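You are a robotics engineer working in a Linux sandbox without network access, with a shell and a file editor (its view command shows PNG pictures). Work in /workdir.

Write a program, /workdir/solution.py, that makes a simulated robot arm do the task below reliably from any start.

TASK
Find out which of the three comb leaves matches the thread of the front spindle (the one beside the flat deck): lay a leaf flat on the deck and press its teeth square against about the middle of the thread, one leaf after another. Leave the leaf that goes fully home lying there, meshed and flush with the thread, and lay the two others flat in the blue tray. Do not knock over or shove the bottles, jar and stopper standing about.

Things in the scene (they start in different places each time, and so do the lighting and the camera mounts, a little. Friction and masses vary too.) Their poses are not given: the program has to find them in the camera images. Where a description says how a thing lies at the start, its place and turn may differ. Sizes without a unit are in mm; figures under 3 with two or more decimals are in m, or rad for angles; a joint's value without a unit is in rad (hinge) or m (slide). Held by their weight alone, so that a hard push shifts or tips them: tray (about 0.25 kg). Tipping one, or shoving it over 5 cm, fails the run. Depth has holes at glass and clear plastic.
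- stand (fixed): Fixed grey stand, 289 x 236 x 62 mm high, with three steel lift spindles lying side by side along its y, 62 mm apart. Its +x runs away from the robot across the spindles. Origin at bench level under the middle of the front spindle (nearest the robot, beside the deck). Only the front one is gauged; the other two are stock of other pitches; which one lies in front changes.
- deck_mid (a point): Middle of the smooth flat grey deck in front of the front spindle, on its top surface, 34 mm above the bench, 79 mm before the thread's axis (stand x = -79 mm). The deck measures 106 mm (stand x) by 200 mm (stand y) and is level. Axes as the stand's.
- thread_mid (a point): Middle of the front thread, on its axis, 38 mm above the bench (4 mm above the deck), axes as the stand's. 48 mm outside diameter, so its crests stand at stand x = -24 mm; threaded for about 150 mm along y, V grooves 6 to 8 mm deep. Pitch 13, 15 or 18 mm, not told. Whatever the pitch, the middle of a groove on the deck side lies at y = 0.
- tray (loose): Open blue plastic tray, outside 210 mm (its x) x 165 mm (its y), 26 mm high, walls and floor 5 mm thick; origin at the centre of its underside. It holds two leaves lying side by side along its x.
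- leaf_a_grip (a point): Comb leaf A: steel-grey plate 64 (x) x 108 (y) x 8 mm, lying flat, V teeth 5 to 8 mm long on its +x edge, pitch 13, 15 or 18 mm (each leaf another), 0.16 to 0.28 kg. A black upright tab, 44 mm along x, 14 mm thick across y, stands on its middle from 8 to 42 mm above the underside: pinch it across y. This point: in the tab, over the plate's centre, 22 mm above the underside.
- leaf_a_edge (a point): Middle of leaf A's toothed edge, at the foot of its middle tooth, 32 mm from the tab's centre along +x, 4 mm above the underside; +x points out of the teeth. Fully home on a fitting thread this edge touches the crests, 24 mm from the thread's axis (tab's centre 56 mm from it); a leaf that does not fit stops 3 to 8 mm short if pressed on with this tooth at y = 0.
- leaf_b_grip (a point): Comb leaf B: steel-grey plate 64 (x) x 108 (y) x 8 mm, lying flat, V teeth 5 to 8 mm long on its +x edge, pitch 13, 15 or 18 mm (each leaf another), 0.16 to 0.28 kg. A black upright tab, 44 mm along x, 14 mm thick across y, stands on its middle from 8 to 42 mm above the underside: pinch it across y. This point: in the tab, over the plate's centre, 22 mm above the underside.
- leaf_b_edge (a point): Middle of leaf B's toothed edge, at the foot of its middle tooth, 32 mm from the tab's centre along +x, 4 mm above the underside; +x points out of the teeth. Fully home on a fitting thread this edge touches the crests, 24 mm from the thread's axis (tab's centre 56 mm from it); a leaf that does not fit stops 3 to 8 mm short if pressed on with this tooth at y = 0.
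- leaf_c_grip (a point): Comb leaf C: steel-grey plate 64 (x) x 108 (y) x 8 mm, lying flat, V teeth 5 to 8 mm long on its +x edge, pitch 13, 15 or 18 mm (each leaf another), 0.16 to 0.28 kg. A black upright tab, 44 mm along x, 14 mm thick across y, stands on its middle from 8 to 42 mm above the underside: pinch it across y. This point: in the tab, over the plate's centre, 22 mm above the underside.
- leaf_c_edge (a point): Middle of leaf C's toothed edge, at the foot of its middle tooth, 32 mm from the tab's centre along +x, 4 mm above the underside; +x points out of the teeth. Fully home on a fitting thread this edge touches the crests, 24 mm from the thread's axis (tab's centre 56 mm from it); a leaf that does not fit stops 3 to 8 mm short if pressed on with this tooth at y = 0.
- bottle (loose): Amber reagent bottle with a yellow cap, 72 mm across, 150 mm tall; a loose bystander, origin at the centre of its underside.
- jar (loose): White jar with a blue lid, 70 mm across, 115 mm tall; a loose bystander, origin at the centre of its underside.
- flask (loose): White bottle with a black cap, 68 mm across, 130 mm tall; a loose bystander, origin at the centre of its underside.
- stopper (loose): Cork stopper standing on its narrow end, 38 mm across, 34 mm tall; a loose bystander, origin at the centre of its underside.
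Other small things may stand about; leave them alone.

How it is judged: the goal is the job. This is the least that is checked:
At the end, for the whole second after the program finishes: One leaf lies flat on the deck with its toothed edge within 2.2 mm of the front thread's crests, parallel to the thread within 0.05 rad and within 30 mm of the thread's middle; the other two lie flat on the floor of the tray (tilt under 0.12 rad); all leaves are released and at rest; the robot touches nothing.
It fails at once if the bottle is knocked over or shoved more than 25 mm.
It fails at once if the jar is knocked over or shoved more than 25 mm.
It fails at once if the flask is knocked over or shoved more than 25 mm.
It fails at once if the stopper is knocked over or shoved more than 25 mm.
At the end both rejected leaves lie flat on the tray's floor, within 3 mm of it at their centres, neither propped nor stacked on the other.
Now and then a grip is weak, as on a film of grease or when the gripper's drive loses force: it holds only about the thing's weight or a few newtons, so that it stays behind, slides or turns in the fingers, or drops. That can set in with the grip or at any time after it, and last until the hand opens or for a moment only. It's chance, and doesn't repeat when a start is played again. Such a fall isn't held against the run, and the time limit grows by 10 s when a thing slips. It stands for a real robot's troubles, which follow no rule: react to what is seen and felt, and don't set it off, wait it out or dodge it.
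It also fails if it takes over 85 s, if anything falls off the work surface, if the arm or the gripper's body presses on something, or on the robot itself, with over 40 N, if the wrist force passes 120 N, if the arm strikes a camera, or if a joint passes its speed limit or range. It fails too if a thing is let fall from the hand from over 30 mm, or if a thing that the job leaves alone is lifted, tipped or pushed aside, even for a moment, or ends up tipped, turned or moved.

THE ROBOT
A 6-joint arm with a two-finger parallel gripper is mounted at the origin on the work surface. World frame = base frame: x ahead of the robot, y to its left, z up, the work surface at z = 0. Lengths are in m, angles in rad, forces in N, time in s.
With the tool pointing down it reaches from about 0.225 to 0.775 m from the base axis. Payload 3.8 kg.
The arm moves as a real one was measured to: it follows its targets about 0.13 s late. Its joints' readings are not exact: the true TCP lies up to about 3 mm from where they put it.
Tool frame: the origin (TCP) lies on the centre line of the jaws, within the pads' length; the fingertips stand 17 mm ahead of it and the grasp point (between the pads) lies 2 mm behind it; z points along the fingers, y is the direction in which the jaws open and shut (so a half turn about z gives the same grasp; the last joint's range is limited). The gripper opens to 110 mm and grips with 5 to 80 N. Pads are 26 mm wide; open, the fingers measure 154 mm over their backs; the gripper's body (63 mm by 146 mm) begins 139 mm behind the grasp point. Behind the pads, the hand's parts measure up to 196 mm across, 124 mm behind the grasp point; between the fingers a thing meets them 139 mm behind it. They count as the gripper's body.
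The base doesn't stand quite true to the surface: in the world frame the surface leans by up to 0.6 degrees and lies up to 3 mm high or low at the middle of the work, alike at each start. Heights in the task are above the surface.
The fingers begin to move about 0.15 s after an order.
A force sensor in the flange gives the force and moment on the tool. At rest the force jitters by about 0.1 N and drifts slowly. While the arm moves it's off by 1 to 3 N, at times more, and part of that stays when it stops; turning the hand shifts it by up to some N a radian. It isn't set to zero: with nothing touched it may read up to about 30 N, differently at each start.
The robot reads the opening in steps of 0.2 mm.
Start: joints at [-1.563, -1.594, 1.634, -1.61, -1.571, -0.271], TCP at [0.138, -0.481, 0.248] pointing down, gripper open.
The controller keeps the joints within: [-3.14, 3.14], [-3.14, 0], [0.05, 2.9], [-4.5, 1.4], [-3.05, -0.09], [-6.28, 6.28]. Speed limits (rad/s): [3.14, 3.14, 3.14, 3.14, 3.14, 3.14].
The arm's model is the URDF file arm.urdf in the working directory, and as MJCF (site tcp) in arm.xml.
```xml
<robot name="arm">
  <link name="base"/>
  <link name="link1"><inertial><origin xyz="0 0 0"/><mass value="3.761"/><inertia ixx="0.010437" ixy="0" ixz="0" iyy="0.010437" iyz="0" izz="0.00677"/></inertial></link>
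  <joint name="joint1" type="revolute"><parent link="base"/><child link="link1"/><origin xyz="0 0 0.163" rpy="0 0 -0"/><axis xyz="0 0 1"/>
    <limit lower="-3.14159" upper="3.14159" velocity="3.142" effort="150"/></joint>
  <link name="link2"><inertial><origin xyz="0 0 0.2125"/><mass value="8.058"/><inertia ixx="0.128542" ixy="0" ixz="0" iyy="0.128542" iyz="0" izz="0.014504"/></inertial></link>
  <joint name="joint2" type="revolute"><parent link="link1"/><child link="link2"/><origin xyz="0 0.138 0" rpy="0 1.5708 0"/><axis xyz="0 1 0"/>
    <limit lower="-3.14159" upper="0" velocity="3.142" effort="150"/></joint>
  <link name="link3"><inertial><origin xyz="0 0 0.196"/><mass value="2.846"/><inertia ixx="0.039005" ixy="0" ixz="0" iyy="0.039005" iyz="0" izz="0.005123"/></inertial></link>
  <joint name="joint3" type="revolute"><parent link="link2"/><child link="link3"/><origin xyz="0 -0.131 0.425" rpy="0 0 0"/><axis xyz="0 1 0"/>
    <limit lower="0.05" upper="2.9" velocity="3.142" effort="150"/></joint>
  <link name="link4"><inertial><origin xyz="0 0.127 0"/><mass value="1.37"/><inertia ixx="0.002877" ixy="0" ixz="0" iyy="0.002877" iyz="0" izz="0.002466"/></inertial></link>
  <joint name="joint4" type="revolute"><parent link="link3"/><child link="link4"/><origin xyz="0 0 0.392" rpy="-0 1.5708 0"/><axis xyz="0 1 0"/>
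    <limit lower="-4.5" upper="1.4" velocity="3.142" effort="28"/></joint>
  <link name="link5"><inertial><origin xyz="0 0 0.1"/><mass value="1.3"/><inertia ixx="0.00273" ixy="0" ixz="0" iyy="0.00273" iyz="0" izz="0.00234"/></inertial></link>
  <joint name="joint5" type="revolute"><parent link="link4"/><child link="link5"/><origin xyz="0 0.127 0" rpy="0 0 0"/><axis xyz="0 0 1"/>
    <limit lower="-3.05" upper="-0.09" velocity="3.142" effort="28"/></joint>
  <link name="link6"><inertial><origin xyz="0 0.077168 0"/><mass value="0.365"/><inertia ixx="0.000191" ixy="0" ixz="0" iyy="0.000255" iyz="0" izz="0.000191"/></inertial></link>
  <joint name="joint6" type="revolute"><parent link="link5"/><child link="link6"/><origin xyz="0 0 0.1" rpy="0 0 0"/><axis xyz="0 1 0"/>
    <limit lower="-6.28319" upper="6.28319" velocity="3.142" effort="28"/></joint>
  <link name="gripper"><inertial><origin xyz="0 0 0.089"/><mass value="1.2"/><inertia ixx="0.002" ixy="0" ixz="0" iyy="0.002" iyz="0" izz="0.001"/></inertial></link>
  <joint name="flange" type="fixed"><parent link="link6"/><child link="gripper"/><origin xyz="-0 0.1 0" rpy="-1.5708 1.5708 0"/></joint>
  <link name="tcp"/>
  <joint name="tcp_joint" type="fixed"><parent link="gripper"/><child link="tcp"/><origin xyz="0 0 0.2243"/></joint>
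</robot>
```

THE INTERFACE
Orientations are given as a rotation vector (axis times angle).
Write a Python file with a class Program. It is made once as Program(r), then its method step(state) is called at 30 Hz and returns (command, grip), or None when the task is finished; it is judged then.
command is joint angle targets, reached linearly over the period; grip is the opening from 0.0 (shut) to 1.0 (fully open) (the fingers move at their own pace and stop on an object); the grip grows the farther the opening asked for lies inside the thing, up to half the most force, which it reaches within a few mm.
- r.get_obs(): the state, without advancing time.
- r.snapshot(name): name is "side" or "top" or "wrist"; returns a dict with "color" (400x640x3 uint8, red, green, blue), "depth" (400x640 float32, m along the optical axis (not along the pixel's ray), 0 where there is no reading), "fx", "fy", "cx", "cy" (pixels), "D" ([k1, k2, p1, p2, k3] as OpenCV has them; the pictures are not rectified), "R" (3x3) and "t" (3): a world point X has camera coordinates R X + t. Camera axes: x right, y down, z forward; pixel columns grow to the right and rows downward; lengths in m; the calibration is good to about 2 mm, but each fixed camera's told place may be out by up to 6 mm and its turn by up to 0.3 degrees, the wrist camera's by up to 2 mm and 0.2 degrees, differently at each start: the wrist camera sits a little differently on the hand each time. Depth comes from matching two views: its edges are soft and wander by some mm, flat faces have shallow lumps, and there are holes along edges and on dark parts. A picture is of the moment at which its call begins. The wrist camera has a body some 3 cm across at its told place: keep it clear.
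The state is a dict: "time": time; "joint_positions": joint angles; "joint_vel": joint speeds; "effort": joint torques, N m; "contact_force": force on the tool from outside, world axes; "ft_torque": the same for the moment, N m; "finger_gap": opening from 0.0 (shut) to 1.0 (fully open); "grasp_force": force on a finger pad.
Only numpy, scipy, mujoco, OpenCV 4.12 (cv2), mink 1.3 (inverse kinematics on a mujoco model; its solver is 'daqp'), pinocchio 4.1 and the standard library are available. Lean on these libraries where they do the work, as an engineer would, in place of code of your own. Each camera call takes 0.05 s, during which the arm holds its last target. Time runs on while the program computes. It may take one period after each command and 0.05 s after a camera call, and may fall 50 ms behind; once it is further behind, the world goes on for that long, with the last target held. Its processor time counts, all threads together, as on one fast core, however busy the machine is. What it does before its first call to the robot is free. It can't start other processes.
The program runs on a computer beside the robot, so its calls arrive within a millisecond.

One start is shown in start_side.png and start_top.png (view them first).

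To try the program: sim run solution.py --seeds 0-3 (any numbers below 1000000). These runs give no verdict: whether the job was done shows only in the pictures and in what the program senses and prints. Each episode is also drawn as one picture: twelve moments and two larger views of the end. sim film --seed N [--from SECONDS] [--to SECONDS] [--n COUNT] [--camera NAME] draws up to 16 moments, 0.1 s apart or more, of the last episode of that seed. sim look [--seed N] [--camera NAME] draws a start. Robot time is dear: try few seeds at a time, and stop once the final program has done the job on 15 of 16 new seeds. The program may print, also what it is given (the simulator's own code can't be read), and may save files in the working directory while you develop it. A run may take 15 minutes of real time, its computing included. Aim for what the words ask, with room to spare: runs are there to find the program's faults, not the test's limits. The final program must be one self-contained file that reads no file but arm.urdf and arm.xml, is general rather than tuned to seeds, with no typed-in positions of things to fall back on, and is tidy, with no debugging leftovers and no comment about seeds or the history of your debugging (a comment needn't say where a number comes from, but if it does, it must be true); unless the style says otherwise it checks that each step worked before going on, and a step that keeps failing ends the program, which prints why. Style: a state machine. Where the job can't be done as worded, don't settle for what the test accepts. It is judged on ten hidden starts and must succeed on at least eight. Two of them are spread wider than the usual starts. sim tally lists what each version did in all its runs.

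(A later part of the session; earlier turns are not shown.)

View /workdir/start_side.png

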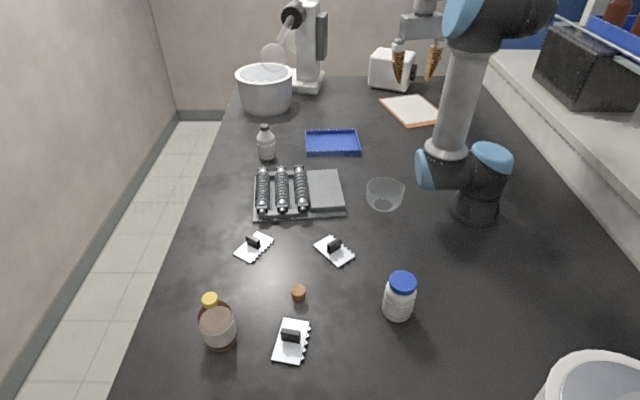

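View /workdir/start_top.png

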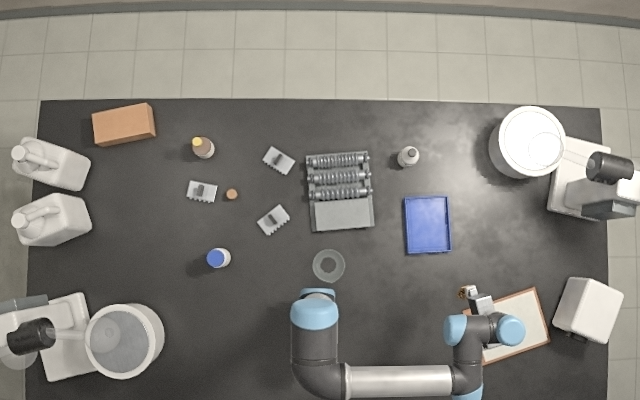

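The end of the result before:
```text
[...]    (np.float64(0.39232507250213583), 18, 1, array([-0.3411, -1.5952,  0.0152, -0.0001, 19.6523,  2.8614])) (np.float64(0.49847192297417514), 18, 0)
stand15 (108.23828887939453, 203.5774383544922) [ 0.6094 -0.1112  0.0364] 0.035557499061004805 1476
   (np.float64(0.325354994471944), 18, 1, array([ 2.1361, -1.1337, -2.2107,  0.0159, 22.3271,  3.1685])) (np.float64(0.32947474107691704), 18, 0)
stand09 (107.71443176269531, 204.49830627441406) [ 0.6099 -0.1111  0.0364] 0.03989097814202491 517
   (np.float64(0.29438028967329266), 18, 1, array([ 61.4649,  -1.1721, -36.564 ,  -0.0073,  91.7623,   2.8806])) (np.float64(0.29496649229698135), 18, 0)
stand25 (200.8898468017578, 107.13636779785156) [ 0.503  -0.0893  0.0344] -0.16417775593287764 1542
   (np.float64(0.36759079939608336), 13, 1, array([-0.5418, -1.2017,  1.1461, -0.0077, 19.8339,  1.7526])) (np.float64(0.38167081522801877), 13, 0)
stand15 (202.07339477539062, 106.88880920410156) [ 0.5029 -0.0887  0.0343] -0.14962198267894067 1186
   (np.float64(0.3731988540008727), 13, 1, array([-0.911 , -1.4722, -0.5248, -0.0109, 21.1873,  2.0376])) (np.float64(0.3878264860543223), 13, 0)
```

```bash
cd /workdir; cat > solution.py <<'E'
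"""Gauge the front spindle with three comb leaves; leave the one that fits, put the others in the tray.

The top camera finds things roughly and the wrist camera measures them. Each leaf is laid on the
deck and pressed against the thread under force control; the gap then seen between its toothed
edge and the crests decides where it goes. Lengths are in m, angles in rad, forces in N.

Poses are 4x4 matrices. The hand's frame is at the TCP with z up the fingers and x towards the
wrist camera; a leaf's frame is at the centre of its underside with x out of the teeth.
"""
from collections import Counter, deque
from dataclasses import dataclass
from functools import lru_cache

import cv2
import mink
import mujoco
import numpy as np
from scipy import ndimage
from scipy.optimize import least_squares
from scipy.spatial.transform import Rotation

cv2.setNumThreads(1)

# The things
PITCHES = (0.013, 0.015, 0.018)
LEAF_HALF = (0.032, 0.054)
PLATE_TOP, TAB_TOP = 0.008, 0.042
TAB_HALF = (0.022, 0.007)
LONGEST_TOOTH = 0.008
DECK_X, DECK_Z, DECK_HALF = -0.079, 0.034, (0.053, 0.100)
STAND_X, STAND_HALF = 0.0125, (0.1445, 0.118)
THREAD_Z, THREAD_RADIUS, SPINDLE_SPACING = 0.038, 0.024, 0.062
HOME_X = -THREAD_RADIUS - LEAF_HALF[0]       # stand x of a leaf that is fully home
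TRAY_HALF, TRAY_RIM, TRAY_FLOOR = (0.105, 0.0825), 0.026, 0.005
TALLEST = 0.150

# The robot
DT = 1 / 30
MAX_OPENING = 0.110
MAX_JOINT_STEP = 0.85 * np.pi * DT
REACH = (0.20, 0.80)
UP = np.array([0.0, 0.0, 1.0])
HAND_TO_TOOL = np.diag([-1.0, 1.0, -1.0, 1.0])

# The plan
GRIP_Z = 0.029                               # TCP above the leaf's underside: fingertips clear the plate
APPROACH_OPENING, EMPTY_OPENING = 0.038, 0.009
TRAVEL_Z = 0.195                             # TCP height at which the empty hand clears everything
CARRY_Z = 0.075                              # height of a carried leaf's underside
FREE_SPEED, CARRY_SPEED, TURN_SPEED = 0.65, 0.35, 2.0
START_X = HOME_X - LONGEST_TOOTH - 0.004     # stand x at which a leaf is laid on the deck
SLOT_X = 0.048                               # tray x of the two places in the tray
TOUCH_FORCE, PRESS_FORCE, BUMP_FORCE = 4.5, 12.0, 35.0
HOME_GAP = 0.0015
MAX_TRIES = 6


class GiveUp(Exception):
    """A step keeps failing; the program ends."""


class LeafLost(Exception):
    """The fingers have closed on nothing."""


# ---------------------------------------------------------------- geometry

def wrap(angle):
    return (angle + np.pi) % (2 * np.pi) - np.pi


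def lean_to(normal):
    """The least rotation that takes z to the unit vector `normal`."""
    axis = np.cross(UP, normal)
    return Rotation.from_quat([*axis, 1 + normal[2]]).as_matrix()


def pose(x=0.0, y=0.0, z=0.0, yaw=0.0, normal=UP):
    T = np.eye(4)
    c, s = np.cos(yaw), np.sin(yaw)
    T[:3, :3] = lean_to(normal) @ [[c, -s, 0], [s, c, 0], [0, 0, 1]]
    T[:3, 3] = x, y, z
    return T


def yaw_of(T):
    R = lean_to(T[:3, 2]).T @ T[:3, :3]
    return np.arctan2(R[1, 0], R[0, 0])


def tilt_of(T):
    return np.arccos(min(T[2, 2], 1.0))


def relative(A, B):
    """Pose B in the frame A."""
    return np.linalg.inv(A) @ B


def to_world(T, points):
    return points @ T[:3, :3].T + T[:3, 3]


def to_local(T, points):
    return (points - T[:3, 3]) @ T[:3, :3]


def in_box(points, half, centre_x=0.0):
    return (abs(points[..., 0] - centre_x) < half[0]) & (abs(points[..., 1]) < half[1])


def outline(corners, spacing):
    """Points along an anticlockwise polygon, with outward normals: rows of (x, y, nx, ny)."""
    corners = np.array(corners)
    rows = []
    for a, b in zip(corners, np.roll(corners, -1, axis=0)):
        length = np.linalg.norm(b - a)
        count = int(length / spacing)
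        normal = np.array([b[1] - a[1], a[0] - b[0]]) / length
        rows += [[*(a + (b - a) * (i + 0.5) / count), *normal] for i in range(count)]
    return np.array(rows)


def rectangle(half):
    x, y = half
    return [(x, y), (-x, y), (-x, -y), (x, -y)]


def leaf_outline(pitch):
    """The plate with its row of right-angled teeth, the middle one at y = 0."""
    x, length = LEAF_HALF[0], pitch / 2 - 0.001
    each_side = int(LEAF_HALF[1] / pitch - 0.5)
    corners = rectangle(LEAF_HALF)
    for y in pitch * np.arange(-each_side, each_side + 1):
        corners += [(x, y - length), (x + length, y), (x, y + length)]
    return outline(corners, 0.0022)


LEAF_OUTLINES = {pitch: leaf_outline(pitch) for pitch in PITCHES}
DECK_OUTLINE = outline(rectangle(DECK_HALF), 0.003)
TRAY_OUTLINE = outline(rectangle(TRAY_HALF), 0.005)


# ---------------------------------------------------------------- pictures

@lru_cache(maxsize=None)
def pixel_rays(shape, fx, fy, cx, cy, distortion):
    pixels = np.indices(shape, np.float32)[::-1].reshape(2, -1).T.copy()
    K = np.array([[fx, 0, cx], [0, fy, cy], [0, 0, 1]])
    xy = cv2.undistortPoints(pixels[:, None], K, np.array(distortion)).reshape(*shape, 2)
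    return np.dstack([xy, np.ones(shape, np.float32)])


class View:
    """One snapshot, with a world point for each pixel (NaN in the holes)."""

    def __init__(self, shot):
        self.R, self.t = np.array(shot["R"]), np.array(shot["t"])
        self.focal, self.centre = (shot["fx"], shot["fy"]), (shot["cx"], shot["cy"])
        self.distortion = tuple(shot["D"])
        self.color = shot["color"].astype(np.float32)
        self.depth = cv2.medianBlur(shot["depth"], 3)
        self.depth[self.depth <= 0] = np.nan
        rays = pixel_rays(self.depth.shape, *self.focal, *self.centre, self.distortion)
        self.points = (rays * self.depth[..., None] - self.t.astype(np.float32)) @ self.R.astype(np.float32)
        self.brightness = np.log(cv2.cvtColor(self.color, cv2.COLOR_RGB2GRAY) + 10)

    def blueness(self):
        red, green, blue = cv2.split(self.color)
        return np.clip(3 * (blue - np.maximum(red, green)) / (blue + 10), 0, 1)

    def project(self, points):
        camera = points @ self.R.T + self.t
        x, y = camera[..., 0] / camera[..., 2], camera[..., 1] / camera[..., 2]
        k1, k2, p1, p2, k3 = self.distortion
        r2 = np.minimum(x * x + y * y, 1.5)
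        radial = 1 + r2 * (k1 + r2 * (k2 + r2 * k3))
        u = x * radial + 2 * p1 * x * y + p2 * (r2 + 2 * x * x)
        v = y * radial + 2 * p2 * x * y + p1 * (r2 + 2 * y * y)
        return np.stack([u * self.focal[0] + self.centre[0], v * self.focal[1] + self.centre[1]], -1).astype(np.float32)

    def heights_over(self, T):
        return self.points @ T[:3, 2].astype(np.float32) - np.float32(T[:3, 2] @ T[:3, 3])

    def cloud_near(self, T, radius):
        """World points of the pixels round the image of T's origin."""
        u, v = self.project(T[:3, 3]).astype(int)
        size = int(1.3 * radius * self.focal[0] / (self.R @ T[:3, 3] + self.t)[2])
        cloud = self.points[max(v - size, 0):max(v + size, 0), max(u - size, 0):max(u + size, 0)].reshape(-1, 3)
        return cloud[np.isfinite(cloud[:, 2])]


def fit_plane(T, points, tolerance=0.0015):
    """T laid on the plane that most of the points are on, and the share of them that are."""
    if len(points) < 150:
        return T, 0.0
    local = to_local(T, points[::1 + len(points) // 1500])
    A, z = np.c_[local[:, :2], np.ones(len(local))], local[:, 2]
    trios = np.random.default_rng(0).integers(len(z), size=(60, 3))
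    guesses = (np.linalg.pinv(A[trios]) @ z[trios][..., None])[..., 0]
    plane = guesses[(abs(guesses @ A.T - z) < tolerance).sum(1).argmax()]
    for _ in range(3):
        on = abs(A @ plane - z) < tolerance
        plane = np.linalg.lstsq(A[on], z[on], rcond=None)[0]
    normal = np.array([-plane[0], -plane[1], 1.0])
    return T @ pose(z=plane[2], normal=normal / np.linalg.norm(normal)), on.mean()


@dataclass
class Match:
    pose: np.ndarray
    score: float        # mean edge strength along the visible outline, at most 1
    seen: float         # share of the outline that is visible
    index: int          # which outline matched


def fit_outline(view, image, T, outlines, reach, turn, hidden_above=0.012):
    """Slide and turn outlines in T's xy plane until one encloses a bright patch of `image`.

    The search covers `reach` each way and `turn` either way, on ever finer grids. Whatever stands
    more than `hidden_above` over the plane hides the outline and is ignored.
    """
    cell = max(0.0004, reach / 25)
    extent = np.max([abs(o[:, :2]).max(0) for o in outlines], axis=0)
    half = ((extent + 1.4 * (reach + turn * extent[::-1]) + 0.002) / cell).astype(int)
    xs, ys = np.meshgrid(*[np.arange(-h, h + 1) * cell for h in half], indexing="ij")
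    pixels = view.project(to_world(T, np.dstack([xs, ys, 0 * xs])))
    flat = cv2.remap(image, pixels, None, cv2.INTER_LINEAR, borderMode=cv2.BORDER_REPLICATE)
    hidden = cv2.dilate((view.heights_over(T) > hidden_above).astype(np.uint8), np.ones((9, 9)))
    visible = 1 - cv2.remap(hidden, pixels, None, cv2.INTER_NEAREST, borderValue=1).astype(np.float32)

    def search(shape, field, start, step, turn_step):
        offsets = np.arange(-5, 6)
        yaw = start[2] + offsets * turn_step
        c, s = np.cos(yaw)[:, None], np.sin(yaw)[:, None]
        x, y, nx, ny = shape.T
        shift = np.stack(np.meshgrid(offsets, offsets), -1).reshape(-1, 1, 1, 2) * step + start[:2]
        rows = ((c * x - s * y + shift[..., 0]) / cell + half[0]).astype(np.float32)
        cols = ((s * x + c * y + shift[..., 1]) / cell + half[1]).astype(np.float32)
        sampled = cv2.remap(field, cols.reshape(-1, len(x)), rows.reshape(-1, len(x)), cv2.INTER_LINEAR)
        gx, gy, seen = np.moveaxis(sampled.reshape(*rows.shape, 3), -1, 0)
        edge = np.tanh(-gx * (c * nx - s * ny).astype(np.float32) - gy * (s * nx + c * ny).astype(np.float32))
        strength = (np.maximum(edge, -0.4 * edge) * seen).sum(-1)
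        i, j = np.unravel_index(strength.argmax(), strength.shape)
        return np.array([*shift[i, 0, 0], yaw[j]]), strength[i, j] / max(seen[i, j].sum(), 1), seen[i, j].mean()

    def edge_field(step):
        blur = max(0.6 * step, 0.0004)
        smooth = cv2.GaussianBlur(flat, (0, 0), blur / cell)
        gain = 10 * np.hypot(blur, 0.0006) / cell
        return np.dstack([gain * g for g in np.gradient(smooth)] + [visible]).astype(np.float32)

    step, turn_step = reach / 5, turn / 5
    field = edge_field(step)
    found = [search(shape, field, np.zeros(3), step, turn_step) for shape in outlines]
    index = int(np.argmax([score for _, score, _ in found]))
    best, score, seen = found[index]
    while step > 0.0002:
        step, turn_step = step / 4, turn_step / 4
        best, score, seen = search(outlines[index], edge_field(step), best, step, turn_step)
    return Match(T @ pose(best[0], best[1], 0, best[2]), score, seen, index)


# ---------------------------------------------------------------- the bench from above

class BenchMap:
    """Heights over the bench on a grid, and the rough places of things, from the top camera."""

    CELL = 0.004
    CORNER = np.array([-0.10, -0.85])
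    SHAPE = (270, 425)

    def __init__(self, view):
        self.xy = np.moveaxis(np.indices(self.SHAPE), 0, -1) * self.CELL + self.CORNER
        radius = np.linalg.norm(self.xy, axis=-1)
        self.in_reach = (radius > REACH[0]) & (radius < REACH[1])
        self.view = view
        cloud = view.points[np.isfinite(view.depth)]
        near = (np.linalg.norm(cloud[:, :2], axis=1) < REACH[1]) & (abs(cloud[:, 2]) < 0.03)
        self.bench, _ = fit_plane(pose(), cloud[near], tolerance=0.008)
        self.raised = view.heights_over(self.bench)

        # Glass shows only as holes. Tall things are drawn oversize until the wrist camera has seen them.
        glass = cv2.morphologyEx(self.flatten(np.isnan(view.depth), 0), cv2.MORPH_OPEN, np.ones((2, 2))) > 0.9
        heights = np.nan_to_num(self.rasterise(view.points, self.raised))
        heights[glass] = TALLEST
        heights = cv2.medianBlur(heights, 3)
        self.heights = np.maximum(heights, cv2.dilate(heights * (heights > CARRY_Z), np.ones((7, 7))))

    def cells(self, xy):
        index = np.round((xy - self.CORNER) / self.CELL).astype(int)
        return tuple(np.clip(index[..., k], 0, self.SHAPE[k] - 1) for k in (0, 1))

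    def rasterise(self, points, heights):
        keep = np.isfinite(heights)
        grid = np.full(self.SHAPE, np.nan, np.float32)
        np.fmax.at(grid, self.cells(points[keep][:, :2]), heights[keep])
        return grid

    def flatten(self, image, z):
        """The top camera's image as it falls on the plane `z` above the bench."""
        points = to_world(self.bench, np.dstack([self.xy, np.full(self.SHAPE, z)]))
        return cv2.remap(image.astype(np.float32), self.view.project(points), None, cv2.INTER_LINEAR)

    def update(self, view):
        """Take over the heights that the wrist camera sees past the empty hand."""
        points = view.points[::2, ::2]
        heights = np.where(points[..., 2] < TALLEST + 0.015, points[..., 2], np.nan)
        seen = self.rasterise(points, heights)
        self.heights = np.where(np.isnan(seen), self.heights, seen)

    def correlate(self, image, draw, radius, yaws):
        """Each cell's best correlation with the pattern draw(local xy), and the yaw it is had at."""
        count = int(radius / self.CELL)
        xy = (np.moveaxis(np.indices((2 * count + 1,) * 2), 0, -1) - count) * self.CELL
        padded = cv2.copyMakeBorder(image, *[count] * 4, cv2.BORDER_REPLICATE)
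        scores = np.array([
            cv2.matchTemplate(padded, draw(xy @ pose(yaw=yaw)[:2, :2]).astype(np.float32), cv2.TM_CCOEFF_NORMED)
            for yaw in yaws])
        return scores.max(0) * self.in_reach, yaws[scores.argmax(0)]

    def best_pose(self, score, yaw):
        cell = np.unravel_index(score.argmax(), self.SHAPE)
        return pose(*self.xy[cell], 0, yaw[cell])

    def find_stand(self):
        def draw(xy):
            heights = 0.014 * in_box(xy, STAND_HALF, STAND_X)
            heights[in_box(xy, DECK_HALF, DECK_X)] = DECK_Z
            for k in range(3):
                heights[in_box(xy, (0.020, STAND_HALF[1]), k * SPINDLE_SPACING)] = 0.055
            return heights * 100

        heights = np.clip(np.nan_to_num(self.raised), -0.01, 0.065)
        heights[self.raised > 0.085] = 0
        score, yaw = self.correlate(100 * self.flatten(heights, DECK_Z), draw, 0.18, np.arange(-0.9, 0.91, 0.06))
        return self.best_pose(score, yaw) if score.max() > 0.6 else None

    def find_tray(self):
        blue = (self.flatten(self.view.blueness(), TRAY_RIM) > 0.4) & (self.raised_at(TRAY_RIM) < 0.07)
        _, labels, stats, _ = cv2.connectedComponentsWithStats(blue.astype(np.uint8))
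        for label in 1 + np.argsort(-stats[1:, cv2.CC_STAT_AREA]):
            centre, size, degrees = cv2.minAreaRect(self.xy[labels == label].astype(np.float32))
            if np.allclose(sorted(size), 2 * np.sort(TRAY_HALF), atol=0.035):
                yaw = np.radians(degrees + 90 * (size[0] < size[1]))
                return pose(*centre, 0, wrap(2 * yaw) / 2)
        return None

    def raised_at(self, z):
        return self.flatten(np.nan_to_num(self.raised), z)

    def leaf_candidates(self, count=8):
        """Places that look like a bright plate with a dark, raised tab, the likeliest first."""
        def draw(xy):
            return 1.0 * in_box(xy, (LEAF_HALF[0] + 0.002, LEAF_HALF[1])) - in_box(xy, (0.024, 0.010))

        score, _ = self.correlate(self.flatten(self.view.brightness, PLATE_TOP), draw, 0.065,
                                  np.arange(0, np.pi, np.pi / 16))
        raised = cv2.GaussianBlur(self.raised_at(TAB_TOP / 2), (0, 0), 2)
        score = (score + 10 * np.clip(raised, 0, 0.02)) * self.in_reach * (raised < 0.085)
        places = []
        for _ in range(count):
            places.append(self.xy[np.unravel_index(score.argmax(), self.SHAPE)])
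            score[np.linalg.norm(self.xy - places[-1], axis=-1) < 0.06] = 0
        return places

    def plan_carry(self, start, goal, yaws, leaf_from):
        """A curve from start to goal for a leaf at carrying height: (control point, clear of tall things).

        It keeps away from tall things, and where it can it does not pass over low ones either,
        since a leaf that slips would land on them.
        """
        heights = np.where(in_box(to_local(leaf_from, np.dstack([self.xy, 0 * self.heights])), (0.034, 0.025)),
                           0, self.heights)
        to_tall = ndimage.distance_transform_edt(heights < CARRY_Z - 0.006) * self.CELL
        low = (heights > 0.022) & ~self.landing
        to_low = ndimage.distance_transform_edt(~low) * self.CELL

        offsets = np.linspace(-0.28, 0.28, 15)
        controls = (start + goal) / 2 + np.stack(np.meshgrid(offsets, offsets), -1).reshape(-1, 1, 2)
        u = np.linspace(0, 1, 30)[:, None]
        paths = bezier(start, controls, goal, u)
        rim = outline(rectangle((LEAF_HALF[0] + LONGEST_TOOTH, LEAF_HALF[1])), 0.015)[:, :2]
        rim = np.vstack([rim, rectangle((LEAF_HALF[0] + LONGEST_TOOTH, LEAF_HALF[1])), [0, 0]])
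        turned = np.array([rim @ pose(yaw=yaw)[:2, :2].T for yaw in yaws[0] + (yaws[1] - yaws[0]) * turn_share(u[:, 0])])
        cells = self.cells(paths[:, :, None] + turned)
        tall, low = to_tall[cells].min(-1), to_low[cells].min(-1)
        radius = np.linalg.norm(paths, axis=-1)
        needed = np.minimum(0.025, np.minimum(tall[:, :1] + 0.05 * u.T, tall[:, -1:] + 0.05 * (1 - u.T)) - self.CELL)
        clear = (tall >= needed).all(1) & (radius > min(0.25, radius[0, 0], radius[0, -1]) - 0.001).all(1)
        clear &= (radius < REACH[1]).all(1)
        steps = np.linalg.norm(np.gradient(paths, axis=1), axis=-1)
        cost = (steps * (1 + 6 * np.clip(1 - tall / 0.06, 0, 1) + 3 * np.clip(1 - low / 0.025, 0, 1))).sum(1)
        best = np.argmin(cost + 100 * ~clear)
        return controls[best, 0], clear[best]

    def mark_landings(self, stand, tray):
        """The deck and the tray are what leaves are carried to, not things to keep away from."""
        points = np.dstack([self.xy, 0 * self.heights])
        self.landing = (in_box(to_local(stand, points), np.add(DECK_HALF, 0.008), DECK_X)
                        | in_box(to_local(tray, points), np.add(TRAY_HALF, 0.015)))


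def bezier(start, control, goal, u):
    return (1 - u) ** 2 * start + 2 * u * (1 - u) * control + u ** 2 * goal


def turn_share(u):
    """Share of a carry's turn done at u: little at first, while the leaf is still among its neighbours."""
    return u * u * (3 - 2 * u)


# ---------------------------------------------------------------- things from close by

def measure_tray(view, guess):
    cloud = view.cloud_near(guess, 0.11)
    floor, share = fit_plane(guess, cloud[in_box(to_local(guess, cloud), np.subtract(TRAY_HALF, 0.025))], 0.002)
    if share < 0.4:
        return None
    rim = fit_outline(view, view.blueness(), floor @ pose(z=TRAY_RIM - TRAY_FLOOR), [TRAY_OUTLINE], 0.03, 0.15)
    return rim.pose @ pose(z=-TRAY_RIM) if rim.score > 0.5 and rim.seen > 0.6 else None


def measure_stand(view, guess):
    deck = guess @ pose(DECK_X, 0, DECK_Z)
    cloud = view.cloud_near(deck, 0.11)
    local = to_local(deck, cloud)
    deck, share = fit_plane(deck, cloud[in_box(local, np.subtract(DECK_HALF, 0.015)) & (abs(local[:, 2]) < 0.02)])
    if share < 0.6:
        return None
    level = (abs(view.heights_over(deck)) < 0.006).astype(np.float32)
    rough = fit_outline(view, level, deck, [DECK_OUTLINE], 0.03, 0.15, hidden_above=0.04)
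    fine = fit_outline(view, view.brightness, rough.pose, [DECK_OUTLINE], 0.002, 0.015)
    return fine.pose @ pose(-DECK_X, 0, -DECK_Z) if rough.score > 0.5 and rough.seen > 0.5 else None


def apparent_pitch(view, stand):
    """The pitch whose helix best matches the ripples on top of the front spindle."""
    axis = stand @ pose(z=THREAD_Z)
    x, y, z = to_local(axis, view.cloud_near(axis, 0.07)).T
    radius = np.hypot(x, z)
    keep = (abs(y) < 0.06) & (z > 0.008) & (radius < THREAD_RADIUS + 0.004)
    if keep.sum() < 300:
        return None
    ripple, y, around = radius[keep] - radius[keep].mean(), y[keep], np.arctan2(z, -x)[keep]
    return max(PITCHES, key=lambda pitch: abs(np.mean(ripple * np.exp(1j * (2 * np.pi * y / pitch - around)))))


def plate_plane(cloud, T, window):
    """T laid on the top of the plate either side of the tab, looked for within `window` of it."""
    local = to_local(T, cloud)
    on_plate = in_box(local, np.subtract(LEAF_HALF, 0.004)) & (abs(local[:, 1]) > 0.014) & (abs(local[:, 2]) < window)
    return fit_plane(T, cloud[on_plate])


def long_axis(xy):
    """Centre, yaw, length and width of a patch of points."""
    direction = np.linalg.eigh(np.cov(xy.T))[1][:, 1]
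    axes = np.array([direction, [-direction[1], direction[0]]])
    low, high = np.percentile(xy @ axes.T, [2, 98], axis=0)
    return (low + high) / 2 @ axes, np.arctan2(direction[1], direction[0]), *(high - low)


def find_leaves(view):
    """The leaves in a wrist picture, flat or tilted, as {pitch: Match}. They are found by their tabs."""
    z = view.points[..., 2]
    scene = np.where(z < TALLEST + 0.015, z, np.inf).astype(np.float32)
    size = int(0.034 * view.focal[0] / np.nanmedian(view.depth[:len(z) // 2])) | 1
    around = cv2.morphologyEx(np.minimum(scene, 1), cv2.MORPH_OPEN, np.ones((size, size)))
    count, labels, stats, _ = cv2.connectedComponentsWithStats((np.isfinite(scene) & (scene - around > 0.024)).astype(np.uint8))
    found = {}
    for label in range(1, count):
        if stats[label, cv2.CC_STAT_AREA] > 0.12 * size * size:
            match = measure_leaf(view, view.points[labels == label])
            if match is not None:
                pitch = PITCHES[match.index]
                if pitch not in found or match.score > found[pitch].score:
                    found[pitch] = match
    return found


def measure_leaf(view, tab):
    """The leaf whose tab these points are, if there is one."""
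    rise = TAB_TOP - PLATE_TOP
    centre, yaw, length, width = long_axis(tab[:, :2])
    if not (0.028 < length < 0.060 and width < 0.028):
        return None
    plate = pose(*centre, np.median(tab[:, 2]) - rise, yaw)
    cloud = view.cloud_near(plate, 0.08)
    for window in (0.028, 0.006):
        plate, share = plate_plane(cloud, plate, window)
        local = to_local(plate, cloud)
        top = local[(abs(local[:, 2] - rise) < 0.005) & in_box(local, (0.04, 0.03))]
        if share < 0.4 or len(top) < 60:
            return None
        centre, yaw, length, width = long_axis(top[:, :2])
        plate = plate @ pose(*centre, 0, yaw)
    if share < 0.7 or not (0.030 < length < 0.052 and width < 0.020):
        return None
    shapes = [sign * LEAF_OUTLINES[pitch] for sign in (1, -1) for pitch in PITCHES]
    match = fit_outline(view, view.brightness, plate, shapes, 0.0045, 0.09)
    reversed_, match.index = divmod(match.index, len(PITCHES))
    match.pose = match.pose @ pose(z=-PLATE_TOP, yaw=np.pi * reversed_)
    teeth = LEAF_OUTLINES[PITCHES[match.index]]
    teeth = teeth[teeth[:, 0] > LEAF_HALF[0]]
    u, v = view.project(to_world(match.pose, np.c_[teeth[:, :2], np.full(len(teeth), PLATE_TOP)])).T
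    inside = (u > 0) & (u < view.depth.shape[1]) & (v > 0) & (v < view.depth.shape[0])
    return match if match.score > 0.45 and match.seen > 0.75 and inside.mean() > 0.7 else None


def measure_held_leaf(view, guess, pitch):
    """The pose of the leaf in the fingers, from its front part; None if it is not near `guess`."""
    plate = guess @ pose(z=PLATE_TOP)
    plate, share = plate_plane(view.cloud_near(plate, 0.08), plate, 0.007)
    if share < 0.7:
        return None
    match = fit_outline(view, view.brightness, plate, [LEAF_OUTLINES[pitch]], 0.0055, 0.06)
    return match.pose @ pose(z=-PLATE_TOP) if match.score > 0.35 and match.seen > 0.2 else None


# ---------------------------------------------------------------- the arm

class Arm:
    """Kinematics, and the hand's target as the vector (x, y, z, yaw, lean x, lean y)."""

    def __init__(self):
        model = mujoco.MjModel.from_xml_path("arm.xml")
        self.commanded, self.measured = mink.Configuration(model), mink.Configuration(model)
        self.task = mink.FrameTask("tcp", "site", position_cost=1.0, orientation_cost=1.0)
        self.limits = [mink.ConfigurationLimit(model)]
        self.target = np.zeros(6)

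    def start_at(self, joints):
        self.commanded.update(joints)
        self.target = self.vector(self.hand_pose(joints))

    def hand_pose(self, joints):
        self.measured.update(joints)
        return self.measured.get_transform_frame_to_world("tcp", "site").as_matrix() @ HAND_TO_TOOL

    def vector(self, T):
        """T as a target vector, turned the short way unless that winds the last joint too far."""
        yaw = self.target[3] + wrap(yaw_of(T) - self.target[3])
        return np.array([*T[:3, 3], yaw if abs(yaw) < 1.2 * np.pi else wrap(yaw), *T[:2, 2]])

    def target_pose(self):
        lean = self.target[4:]
        return pose(*self.target[:4], normal=np.array([*lean, np.sqrt(1 - lean @ lean)]))

    def command(self):
        before = self.commanded.q
        self.task.set_target(mink.SE3.from_matrix(self.target_pose() @ HAND_TO_TOOL))
        for _ in range(2):
            velocity = mink.solve_ik(self.commanded, [self.task], DT, "daqp", damping=1e-6, limits=self.limits)
            self.commanded.integrate_inplace(velocity, DT)
        change = self.commanded.q - before
        self.commanded.update(before + change / max(1.0, abs(change).max() / MAX_JOINT_STEP))
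        return self.commanded.q


@dataclass
class Leaf:
    pitch: float
    pose: np.ndarray
    fits: bool | None = None     # what pressing it on the thread showed
    slot: int | None = None      # its end of the tray, +1 or -1


# ---------------------------------------------------------------- the state machine

class Program:
    """Each state is a generator that yields once a control period and returns the next state.

    survey -> look_at_tray -> look_at_stand -> look_for_leaves -> choose
    choose -> grasp -> lift -> carry -> set_down -> press -> release -> inspect -> choose
    A leaf that stops short goes from press back to lift, bound for the tray. One that shifts in
    the fingers is set down, released and grasped afresh; one that falls is looked for in recover.
    """

    def __init__(self, r):
        self.r = r
        self.arm = Arm()
        self.opening = MAX_OPENING
        self.obs = None
        self.forces = deque(maxlen=4)
        self.tries = Counter()
        self.map = self.stand = self.tray = self.thread_pitch = None
        self.leaves = {}
        self.leaf = None             # the leaf being worked on
        self.holding = False
        self.in_hand = None          # its pose in the hand's frame
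        self.firm = False            # whether it was last seen sitting there properly
        self.goal = None             # where it is to be set down
        self.action = self.survey()

    def step(self, state):
        if self.obs is None:
            self.arm.start_at(state["joint_positions"])
        self.obs = state
        self.forces.append(state["contact_force"])
        while True:
            try:
                next(self.action)
                return self.arm.command(), self.opening / MAX_OPENING
            except StopIteration as finished:
                if finished.value is None:
                    return None
                self.action = finished.value()
            except LeafLost:
                self.action = self.recover()
            except GiveUp as reason:
                self.say(f"giving up: {reason}")
                return None

    # ---- states

    def survey(self):
        self.count_try("finding the stand and the tray from above")
        yield
        self.map = BenchMap(View(self.r.snapshot("top")))
        self.stand, self.tray = self.map.find_stand(), self.map.find_tray()
        return self.survey if self.stand is None or self.tray is None else self.look_at_tray

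    def look_at_tray(self):
        tries = self.count_try("measuring the tray")
        view = yield from self.look_down_at(self.tray[:2, 3], yaw_of(self.tray) - np.pi / 2, 0.24 + 0.02 * tries)
        tray = measure_tray(view, self.tray)
        if tray is None:
            return self.look_at_tray
        self.tray = tray
        return self.look_at_stand

    def look_at_stand(self):
        """Measure the stand twice, the second time with the hand just over where it will press."""
        tries = self.count_try("measuring the stand")
        for height in (TRAVEL_Z, 0.11 + 0.02 * tries):
            hand = self.stand @ pose(START_X, 0, height)
            yield from (self.travel(hand) if height >= TRAVEL_Z else self.move(hand))
            view = yield from self.look()
            stand = measure_stand(view, self.stand)
            if stand is None:
                return self.look_at_stand
            self.stand = stand
        self.thread_pitch = apparent_pitch(view, self.stand)
        self.map.mark_landings(self.stand, self.tray)
        return self.look_for_leaves

    def look_for_leaves(self):
        tries = self.count_try("finding three leaves", limit=3)
        for place in self.map.leaf_candidates():
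            known = any(np.linalg.norm(leaf.pose[:2, 3] - place) < 0.05 for leaf in self.leaves.values())
            if not known and not in_box(to_local(self.stand, np.array([*place, 0])), STAND_HALF, STAND_X):
                view = yield from self.look_down_at(place, yaw_of(self.stand) + 0.6 * (tries - 1), 0.23)
                self.note_leaves(view)
                if len(self.leaves) == len(PITCHES):
                    return self.choose
        return self.look_for_leaves

    def choose(self):
        """Take the leaves one after another; the likeliest goes last, as the one that fits must stay."""
        yield from ()
        waiting = [leaf for leaf in self.leaves.values() if not self.is_placed(leaf)]
        if all(leaf.fits is False for leaf in self.leaves.values()):
            raise GiveUp("no leaf goes home on the thread")
        if not waiting:
            self.say("done: one leaf is home on the thread and two lie in the tray")
            return None
        if self.leaf not in waiting:
            self.leaf = min(waiting, key=lambda leaf: (
                leaf.pitch == self.thread_pitch, np.linalg.norm(leaf.pose[:2, 3] - self.stand[:2, 3])))
        return self.grasp

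    def grasp(self):
        leaf = self.leaf
        self.count_try(f"handling the {self.name()}")
        self.opening = APPROACH_OPENING
        over = leaf.pose @ pose(z=TAB_TOP)
        hover = pose(*over[:2, 3], TRAVEL_Z, yaw_of(leaf.pose))
        yield from self.travel(hover)
        if leaf.pitch not in self.note_leaves((yield from self.look())):
            return self.recover
        if tilt_of(leaf.pose) < 0.05:
            leaf.pose = pose(*leaf.pose[:3, 3], yaw_of(leaf.pose), self.stand[:3, 2])
        self.in_hand = pose(z=-GRIP_Z)
        hand = leaf.pose @ pose(z=GRIP_Z)
        yield from self.move(hand @ pose(z=0.06), speed=0.4)
        reached = yield from self.move(hand, speed=0.2, guard=0.5 * BUMP_FORCE)
        if not reached:
            self.say(f"bumped into something on the way to the {self.name()}")
            return self.release
        yield from self.settle()
        self.opening = 0.0
        yield from self.wait(0.5)
        if abs(self.gap() - 2 * TAB_HALF[1]) > 0.005:
            self.say(f"missed the tab of the {self.name()}")
            return self.release
        self.holding = True
        return self.lift

    def lift(self):
        """Draw the leaf out of the thread if it is in it, raise it, and see that it has come along."""
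        on_deck = self.is_on_deck(self.leaf.pose)
        if on_deck:
            start = self.stand @ pose(START_X, 0, DECK_Z + 0.001)
            back = min(START_X - relative(self.stand, self.leaf.pose)[0, 3], 0.0)
            yield from self.move(pose(*(back * start[:3, 0] + 0.0005 * UP)) @ self.arm.target_pose(), speed=0.08)
        self.goal = self.held_pose()
        rise = 0.012 if on_deck and self.is_for_thread() else max(CARRY_Z - self.goal[2, 3], 0.04)
        yield from self.move(pose(z=rise) @ self.arm.target_pose(), speed=0.25)
        yield from self.check_grip()
        return self.carry if self.firm else self.set_down

    def carry(self):
        if self.is_for_thread():
            self.goal = self.stand @ pose(START_X, 0, DECK_Z)
        else:
            self.goal = self.tray_slot(self.leaf)
        now = self.held_pose()
        height = now[2, 3] if self.is_on_deck(self.leaf.pose) and self.is_for_thread() else max(now[2, 3], CARRY_Z)
        hand = pose(z=height - self.goal[2, 3]) @ self.hand_for(self.goal)
        start, end = self.arm.target, self.arm.vector(hand)
        control, clear = self.map.plan_carry(start[:2], end[:2], (start[3], end[3]), self.leaf.pose)
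        if clear:
            yield from self.move(hand, speed=CARRY_SPEED, control=control)
        else:
            yield from self.travel(hand, TRAVEL_Z + 0.015, CARRY_SPEED)
        yield from self.check_grip()
        return self.set_down

    def set_down(self):
        """Lower the leaf until its underside is felt to touch; feel from higher up if it has shifted."""
        above = 0.004 if self.firm else min(0.03, self.held_pose()[2, 3] - self.goal[2, 3])
        yield from self.move(pose(z=above) @ self.hand_for(self.goal), speed=0.2, guard=0.5 * BUMP_FORCE)
        yield from self.settle()
        touched = yield from self.feel_down(above + 0.010, 0.008 if self.firm else 0.02)
        self.leaf.pose = self.held_pose()
        if not touched:
            self.say(f"felt nothing under the {self.name()}")
        return self.press if touched and self.firm and self.is_for_thread() else self.release

    def press(self):
        """Press the teeth against the thread and look how far in they went."""
        leaf = self.leaf
        pressed = yield from self.push_home()
        yield from self.check_grip(update=False)
        if not self.firm:
            return self.release
        gap, along, skew = self.seating(leaf.pose)
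        self.say(f"{self.name()}: {1000 * gap:.1f} mm from the crests")
        if gap < HOME_GAP and abs(skew) < 0.03:
            leaf.fits = True
        elif pressed and gap > HOME_GAP + 0.0005 and abs(along) < 0.002 and abs(skew) < 0.03:
            leaf.fits = False
            return self.lift
        return self.release

    def release(self):
        self.holding = False
        self.opening = APPROACH_OPENING
        yield from self.wait(0.4)
        if self.gap() < 2 * TAB_HALF[1] + 0.008:
            self.count_try("opening the fingers")
            return self.release
        yield from self.move(self.arm.target_pose() @ pose(z=0.05), speed=0.3)
        return self.inspect

    def inspect(self):
        """See how the released leaf lies."""
        hand = self.arm.target
        yield from self.move(pose(*hand[:2], TRAVEL_Z, hand[3]))
        seen = self.note_leaves((yield from self.look()))
        return self.choose if self.leaf.pitch in seen else self.recover

    def recover(self):
        """Look for a leaf that is not where it was thought to be."""
        tries = self.count_try(f"finding the {self.name()} again", limit=2 * MAX_TRIES)
        if self.holding:
            self.say(f"the {self.name()} slipped out of the fingers")
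            self.holding = False
            self.leaf.pose = self.hand() @ self.in_hand
        self.opening = MAX_OPENING if tries > 1 else APPROACH_OPENING
        for turn, height in ((0.0, 0.22), (1.2, 0.28), (-1.2, 0.22)):
            view = yield from self.look_down_at(self.leaf.pose[:2, 3], self.arm.target[3] + turn, height)
            if self.leaf.pitch in self.note_leaves(view):
                return self.choose
        raise GiveUp(f"the {self.name()} is not to be seen with its tab up")

    # ---- what is known

    def say(self, text):
        print(f"[{self.obs['time']:5.1f} s] {text}")

    def name(self):
        return f"{1000 * self.leaf.pitch:.0f} mm leaf"

    def count_try(self, what, limit=MAX_TRIES):
        self.tries[what] += 1
        if self.tries[what] > limit:
            raise GiveUp(f"{what} failed {limit} times")
        return self.tries[what]

    def gap(self):
        return self.obs["finger_gap"] * MAX_OPENING

    def hand(self):
        return self.arm.hand_pose(self.obs["joint_positions"])

    def held_pose(self):
        return self.arm.target_pose() @ self.in_hand

    def hand_for(self, leaf_pose):
        return leaf_pose @ np.linalg.inv(self.in_hand)

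    def note_leaves(self, view):
        """Record the leaves in a view and return their pitches."""
        found = find_leaves(view)
        for pitch, match in found.items():
            self.leaves.setdefault(pitch, Leaf(pitch, match.pose)).pose = match.pose
        return set(found)

    def seating(self, leaf_pose):
        """A leaf's gap to the crests, its place along the thread and its skew."""
        T = relative(self.stand, leaf_pose)
        x, y, _ = to_world(T, np.array([LEAF_HALF[0], 0, PLATE_TOP / 2]))
        return -THREAD_RADIUS - x, y, yaw_of(T)

    def is_on_deck(self, leaf_pose):
        T = relative(self.stand, leaf_pose)
        return in_box(T[:3, 3], DECK_HALF, DECK_X) and abs(T[2, 3] - DECK_Z) < 0.005 and tilt_of(T) < 0.06

    def is_for_thread(self):
        """Whether the leaf in work belongs on the deck rather than in the tray."""
        if self.leaf.fits is None:
            return not any(leaf.fits for leaf in self.leaves.values())
        return self.leaf.fits

    def tray_slot(self, leaf):
        if leaf.slot is None:
            taken = [other.slot for other in self.leaves.values() if other.slot]
            leaf.slot = -taken[0] if taken else 1
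        return self.tray @ pose(leaf.slot * SLOT_X - LONGEST_TOOTH / 2, 0, TRAY_FLOOR)

    def is_placed(self, leaf):
        if leaf.fits:
            gap, along, skew = self.seating(leaf.pose)
            return self.is_on_deck(leaf.pose) and gap < HOME_GAP and abs(along) < 0.025 and abs(skew) < 0.03
        if leaf.slot is None:
            return False
        error = relative(self.tray_slot(leaf), leaf.pose)
        return ((abs(error[:3, 3]) < (0.010, 0.018, 0.004)).all()
                and abs(yaw_of(error)) < 0.12 and tilt_of(error) < 0.05)

    # ---- looking

    def look(self):
        yield from self.settle()
        view = View(self.r.snapshot("wrist"))
        if not self.holding and self.arm.target[2] > TRAVEL_Z - 0.01:
            self.map.update(view)
        return view

    def look_down_at(self, xy, yaw, height):
        """A wrist picture with the place `xy` in the part of it that the fingers leave free."""
        yield from self.travel(pose(*xy, height, yaw) @ pose(x=-0.06))
        return (yield from self.look())

    def check_grip(self, update=True):
        """Measure the leaf in the fingers; `firm` tells whether it still sits there properly."""
        view = yield from self.look()
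        hand = self.hand()
        seen = measure_held_leaf(view, hand @ self.in_hand, self.leaf.pitch)
        self.firm = False
        if seen is not None:
            in_hand = relative(hand, seen)
            offset = in_hand[:3, 3] + GRIP_Z * UP
            self.firm = tilt_of(in_hand) < 0.06 and (abs(offset) < (0.008, 0.006, 0.006)).all()
        if not self.firm:
            self.say(f"the {self.name()} has shifted in the fingers")
        elif update:
            front = to_world(in_hand, np.array([LEAF_HALF[0], 0, PLATE_TOP]))
            self.in_hand = pose(*front, yaw_of(in_hand)) @ pose(-LEAF_HALF[0], 0, -PLATE_TOP)
        else:
            self.leaf.pose = seen

    # ---- moving

    def tick(self):
        yield
        if self.holding and self.gap() < EMPTY_OPENING:
            raise LeafLost

    def wait(self, seconds):
        for _ in range(round(seconds / DT)):
            yield from self.tick()

    def settle(self):
        yield from self.wait(0.15)
        for _ in range(12):
            if abs(self.obs["joint_vel"]).max() < 0.006:
                break
            yield from self.tick()

    def force(self):
        return np.mean(self.forces, axis=0)

    def move(self, hand, speed=FREE_SPEED, control=None, guard=BUMP_FORCE):
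        """Move the hand smoothly, straight or curving towards `control`; False if it met something."""
        start, end = self.arm.target.copy(), self.arm.vector(hand)
        if control is None:
            control, share = (start[:2] + end[:2]) / 2, float
            turn = abs(end[3] - start[3])
        else:
            share, turn = turn_share, 1.5 * abs(end[3] - start[3])
        curve = bezier(start[:2], control, end[:2], np.linspace(0, 1, 20)[:, None])
        length = np.hypot(np.linalg.norm(np.diff(curve, axis=0), axis=1).sum(), end[2] - start[2])
        turn = max(turn, 2 * np.linalg.norm(end[4:] - start[4:]))
        seconds = max(np.pi / 2 * max(length / speed, turn / TURN_SPEED), 1.6 * np.sqrt(length), 0.7 * np.sqrt(turn))
        count = int(np.ceil(seconds / DT))
        rest = self.force()
        for i in range(1, count + 1):
            u = (1 - np.cos(np.pi * i / count)) / 2
            self.arm.target = start + (end - start) * u
            self.arm.target[:2] = bezier(start[:2], control, end[:2], u)
            self.arm.target[3] = start[3] + (end[3] - start[3]) * share(u)
            yield from self.tick()
            if (self.obs["contact_force"] - rest)[2] > guard:
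                self.arm.target = self.arm.vector(self.hand())
                return False
        return True

    def travel(self, hand, height=TRAVEL_Z, speed=FREE_SPEED):
        """Up, across over everything, and down."""
        here = self.arm.target_pose()
        if here[2, 3] < height - 0.005:
            yield from self.move(pose(z=height - here[2, 3]) @ here, speed)
        yield from self.move(pose(z=max(height - hand[2, 3], 0)) @ hand, speed)
        if hand[2, 3] < height - 0.005:
            yield from self.move(hand, speed)

    def feel_down(self, distance, speed):
        """Creep down until something is felt, and stop where it was first touched."""
        rest = self.force()
        for _ in range(int(distance / speed / DT)):
            self.arm.target[2] -= speed * DT
            yield from self.tick()
            if (self.obs["contact_force"] - rest)[2] > TOUCH_FORCE:
                self.arm.target[2] = self.hand()[2, 3]
                yield from self.settle()
                return True
        return False

    def push_home(self):
        rest = self.force()
        for _ in range(int(0.016 / 0.005 / DT)):
            self.arm.target[:3] += 0.005 * DT * self.stand[:3, 0]
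            yield from self.tick()
            if -(self.obs["contact_force"] - rest) @ self.stand[:3, 0] > PRESS_FORCE:
                return True
        return False
E
cat > t0.py <<'E'
import pickle,glob,time,numpy as np,cv2
import solution as S
np.set_printoptions(precision=4,suppress=True,linewidth=200)
def f(T): return None if T is None else np.r_[T[:3,3]*1000,S.yaw_of(T),T[:2,2]]
for fn in sorted(glob.glob('data/s0_*')):
    D=pickle.load(open(fn,'rb'));t=time.time();m=S.BenchMap(S.View(D['top']));t1=time.time();print(f(m.bench),f(m.find_stand()),f(m.find_tray()),np.array(m.leaf_candidates()).round(2).tolist(),t1-t,time.time()-t1)
for fn in sorted(glob.glob('data/s1_*')):
    sh,L=pickle.load(open(fn,'rb'));m=S.BenchMap(S.View(sh[0]));g=m.find_stand();print(f(g))
    for s in sh[2:]:
        t=time.time();v=S.View(s);t1=time.time()
        if 'stand' in s['tag']:
            st=S.measure_stand(v,g);print(s['tag'],f(st),st is not None and S.apparent_pitch(v,st),t1-t,time.time()-t1)
        t=time.time();r=S.find_leaves(v);print('  t',time.time()-t)
        for p,k in r.items(): print('    ',s['tag'],p,f(k.pose),round(k.score,2),round(k.seen,2))
E
OMP_NUM_THREADS=1 python3 t0.py
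```

```text
[0.     0.     3.0067 0.     0.0008 0.0039] [ 608.   -122.      0.      0.06    0.      0.  ] [ 546.3204 -397.857     0.       -0.1206    0.        0.    ] [[0.49, 0.5], [0.49, 0.29], [0.67, 0.11], [0.54, -0.19], [-0.04, -0.69], [0.53, -0.04], [0.14, -0.67], [0.72, -0.2]] 0.20832538604736328 0.609591007232666
[ 0.      0.      2.0354 -0.      0.0012  0.0004] [ 688.   -150.      0.     -0.18    0.      0.  ] [ 384.44   -323.08      0.        0.1419    0.        0.    ] [[0.62, 0.31], [0.52, 0.13], [0.44, 0.34], [0.63, -0.05], [0.15, -0.67], [0.6, -0.21], [-0.03, -0.68], [0.08, 0.79]] 0.13301301002502441 0.6664254665374756
[ 0.      0.     -1.7821 -0.      0.0038 -0.0001] [492.   -94.     0.    -0.18   0.     0.  ] [ 547.188  -390.1188    0.       -0.0997    0.        0.    ] [[0.57, 0.13], [0.55, 0.45], [0.54, 0.28], [0.7, 0.37], [0.39, -0.14], [0.61, -0.03], [0.4, -0.08], [0.69, -0.27]] 0.11193966865539551 0.6776275634765625
[ 0.      0.     -4.203   0.      0.0046 -0.0053] [696.   -54.     0.     0.18   0.     0.  ] [ 339.7814 -370.3161    0.        0.0384    0.        0.    ] [[0.45, 0.16], [0.67, 0.16], [0.43, 0.31], [0.63, -0.13], [0.6, 0.01], [0.69, -0.27], [-0.03, -0.67], [0.78, 0.05]] 0.10843992233276367 0.5252461433410645
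[ 688.   -150.      0.     -0.18    0.      0.  ]
stand25 [ 679.201  -149.5722   -2.1474   -0.1553   -0.003     0.001 ] 0.018 0.05945467948913574 0.16256451606750488
  t 0.018489360809326172
stand15 [ 678.6735 -149.6094   -2.4118   -0.1557   -0.0008    0.0005] 0.018 0.0076580047607421875 0.15163946151733398
  t 0.04670095443725586
stand09 [ 678.4133 -149.3937   -2.4864   -0.1537    0.0003    0.0005] 0.018 0.01053476333618164 0.17334437370300293
  t 0.05658745765686035
  t 0.36292386054992676
     leaves28 0.018 [613.6756 314.1197  -2.3895   2.9208   0.0047  -0.0043] 0.99 0.77
     leaves28 0.015 [508.9206 135.6358  -2.6637   2.9546  -0.0052   0.0007] 0.99 1.0
     leaves28 0.013 [426.6069 344.3783  -2.2721   0.3674   0.008    0.0009] 0.98 0.94
  t 0.25044894218444824
     leaves19 0.015 [508.5632 135.1357  -2.6919   2.9523  -0.001   -0.0021] 1.0 1.0
     leaves19 0.013 [426.4358 343.4246  -2.1758   0.3689   0.0002  -0.007 ] 0.99 0.77
[ 608.   -122.      0.      0.06    0.      0.  ]
stand25 [ 609.8219 -111.3369   -1.5588    0.0416    0.0008   -0.0023] 0.018 0.008644580841064453 0.14766240119934082
  t 0.027896642684936523
stand15 [ 609.3855 -111.6375   -1.55      0.0392    0.0004   -0.0024] 0.018 0.010312080383300781 0.15846824645996094
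  t 0.011954545974731445
stand09 [ 609.2486 -111.5768   -1.6387    0.0412    0.0019   -0.0025] 0.018 0.011188983917236328 0.1736009120941162
  t 0.06532883644104004
  t 0.2848026752471924
     leaves28 0.015 [490.1847 506.9664  -0.2007  -2.5492   0.0069   0.0007] 0.99 0.94
     leaves28 0.013 [484.8599 302.6558  -1.5343  -0.4249   0.0027  -0.0055] 0.99 1.0
  t 0.28272151947021484
     leaves19 0.015 [489.8033 505.7066  -0.0732  -2.5541   0.0045  -0.005 ] 1.0 0.93
     leaves19 0.013 [484.6202 301.9032  -1.4429  -0.4273   0.0018  -0.0085] 0.99 1.0
[492.   -94.     0.    -0.18   0.     0.  ]
stand25 [502.315  -89.1794  -3.5614  -0.157   -0.      -0.0008] 0.013 0.01089167594909668 0.1462419033050537
  t 0.009632587432861328
stand15 [502.0377 -88.3349  -3.8089  -0.1582   0.0017  -0.001 ] 0.013 0.010804891586303711 0.15622329711914062
  t 0.0363917350769043
stand09 [501.886  -88.2356  -3.8148  -0.1559   0.0017  -0.0005] 0.013 0.009682893753051758 0.1414792537689209
  t 0.02858901023864746
  t 0.31877875328063965
     leaves28 0.018 [580.9486 131.0245  -4.4812  -2.5398   0.0019   0.0004] 0.99 0.99
     leaves28 0.015 [555.1508 449.4889  -2.7011   2.1107   0.0012  -0.0032] 0.99 0.97
     leaves28 0.013 [544.0501 286.6508  -3.7526  -2.7848   0.0073  -0.0034] 0.99 1.0
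  t 0.3610985279083252
     leaves19 0.018 [580.7403 130.1409  -4.3996  -2.5382   0.0001  -0.0077] 0.99 0.87
     leaves19 0.015 [554.7062 448.909   -2.8573   2.1085   0.0049  -0.0063] 1.0 0.93
     leaves19 0.013 [543.8636 285.995   -3.6882  -2.7836   0.0033  -0.0052] 1.0 1.0
```

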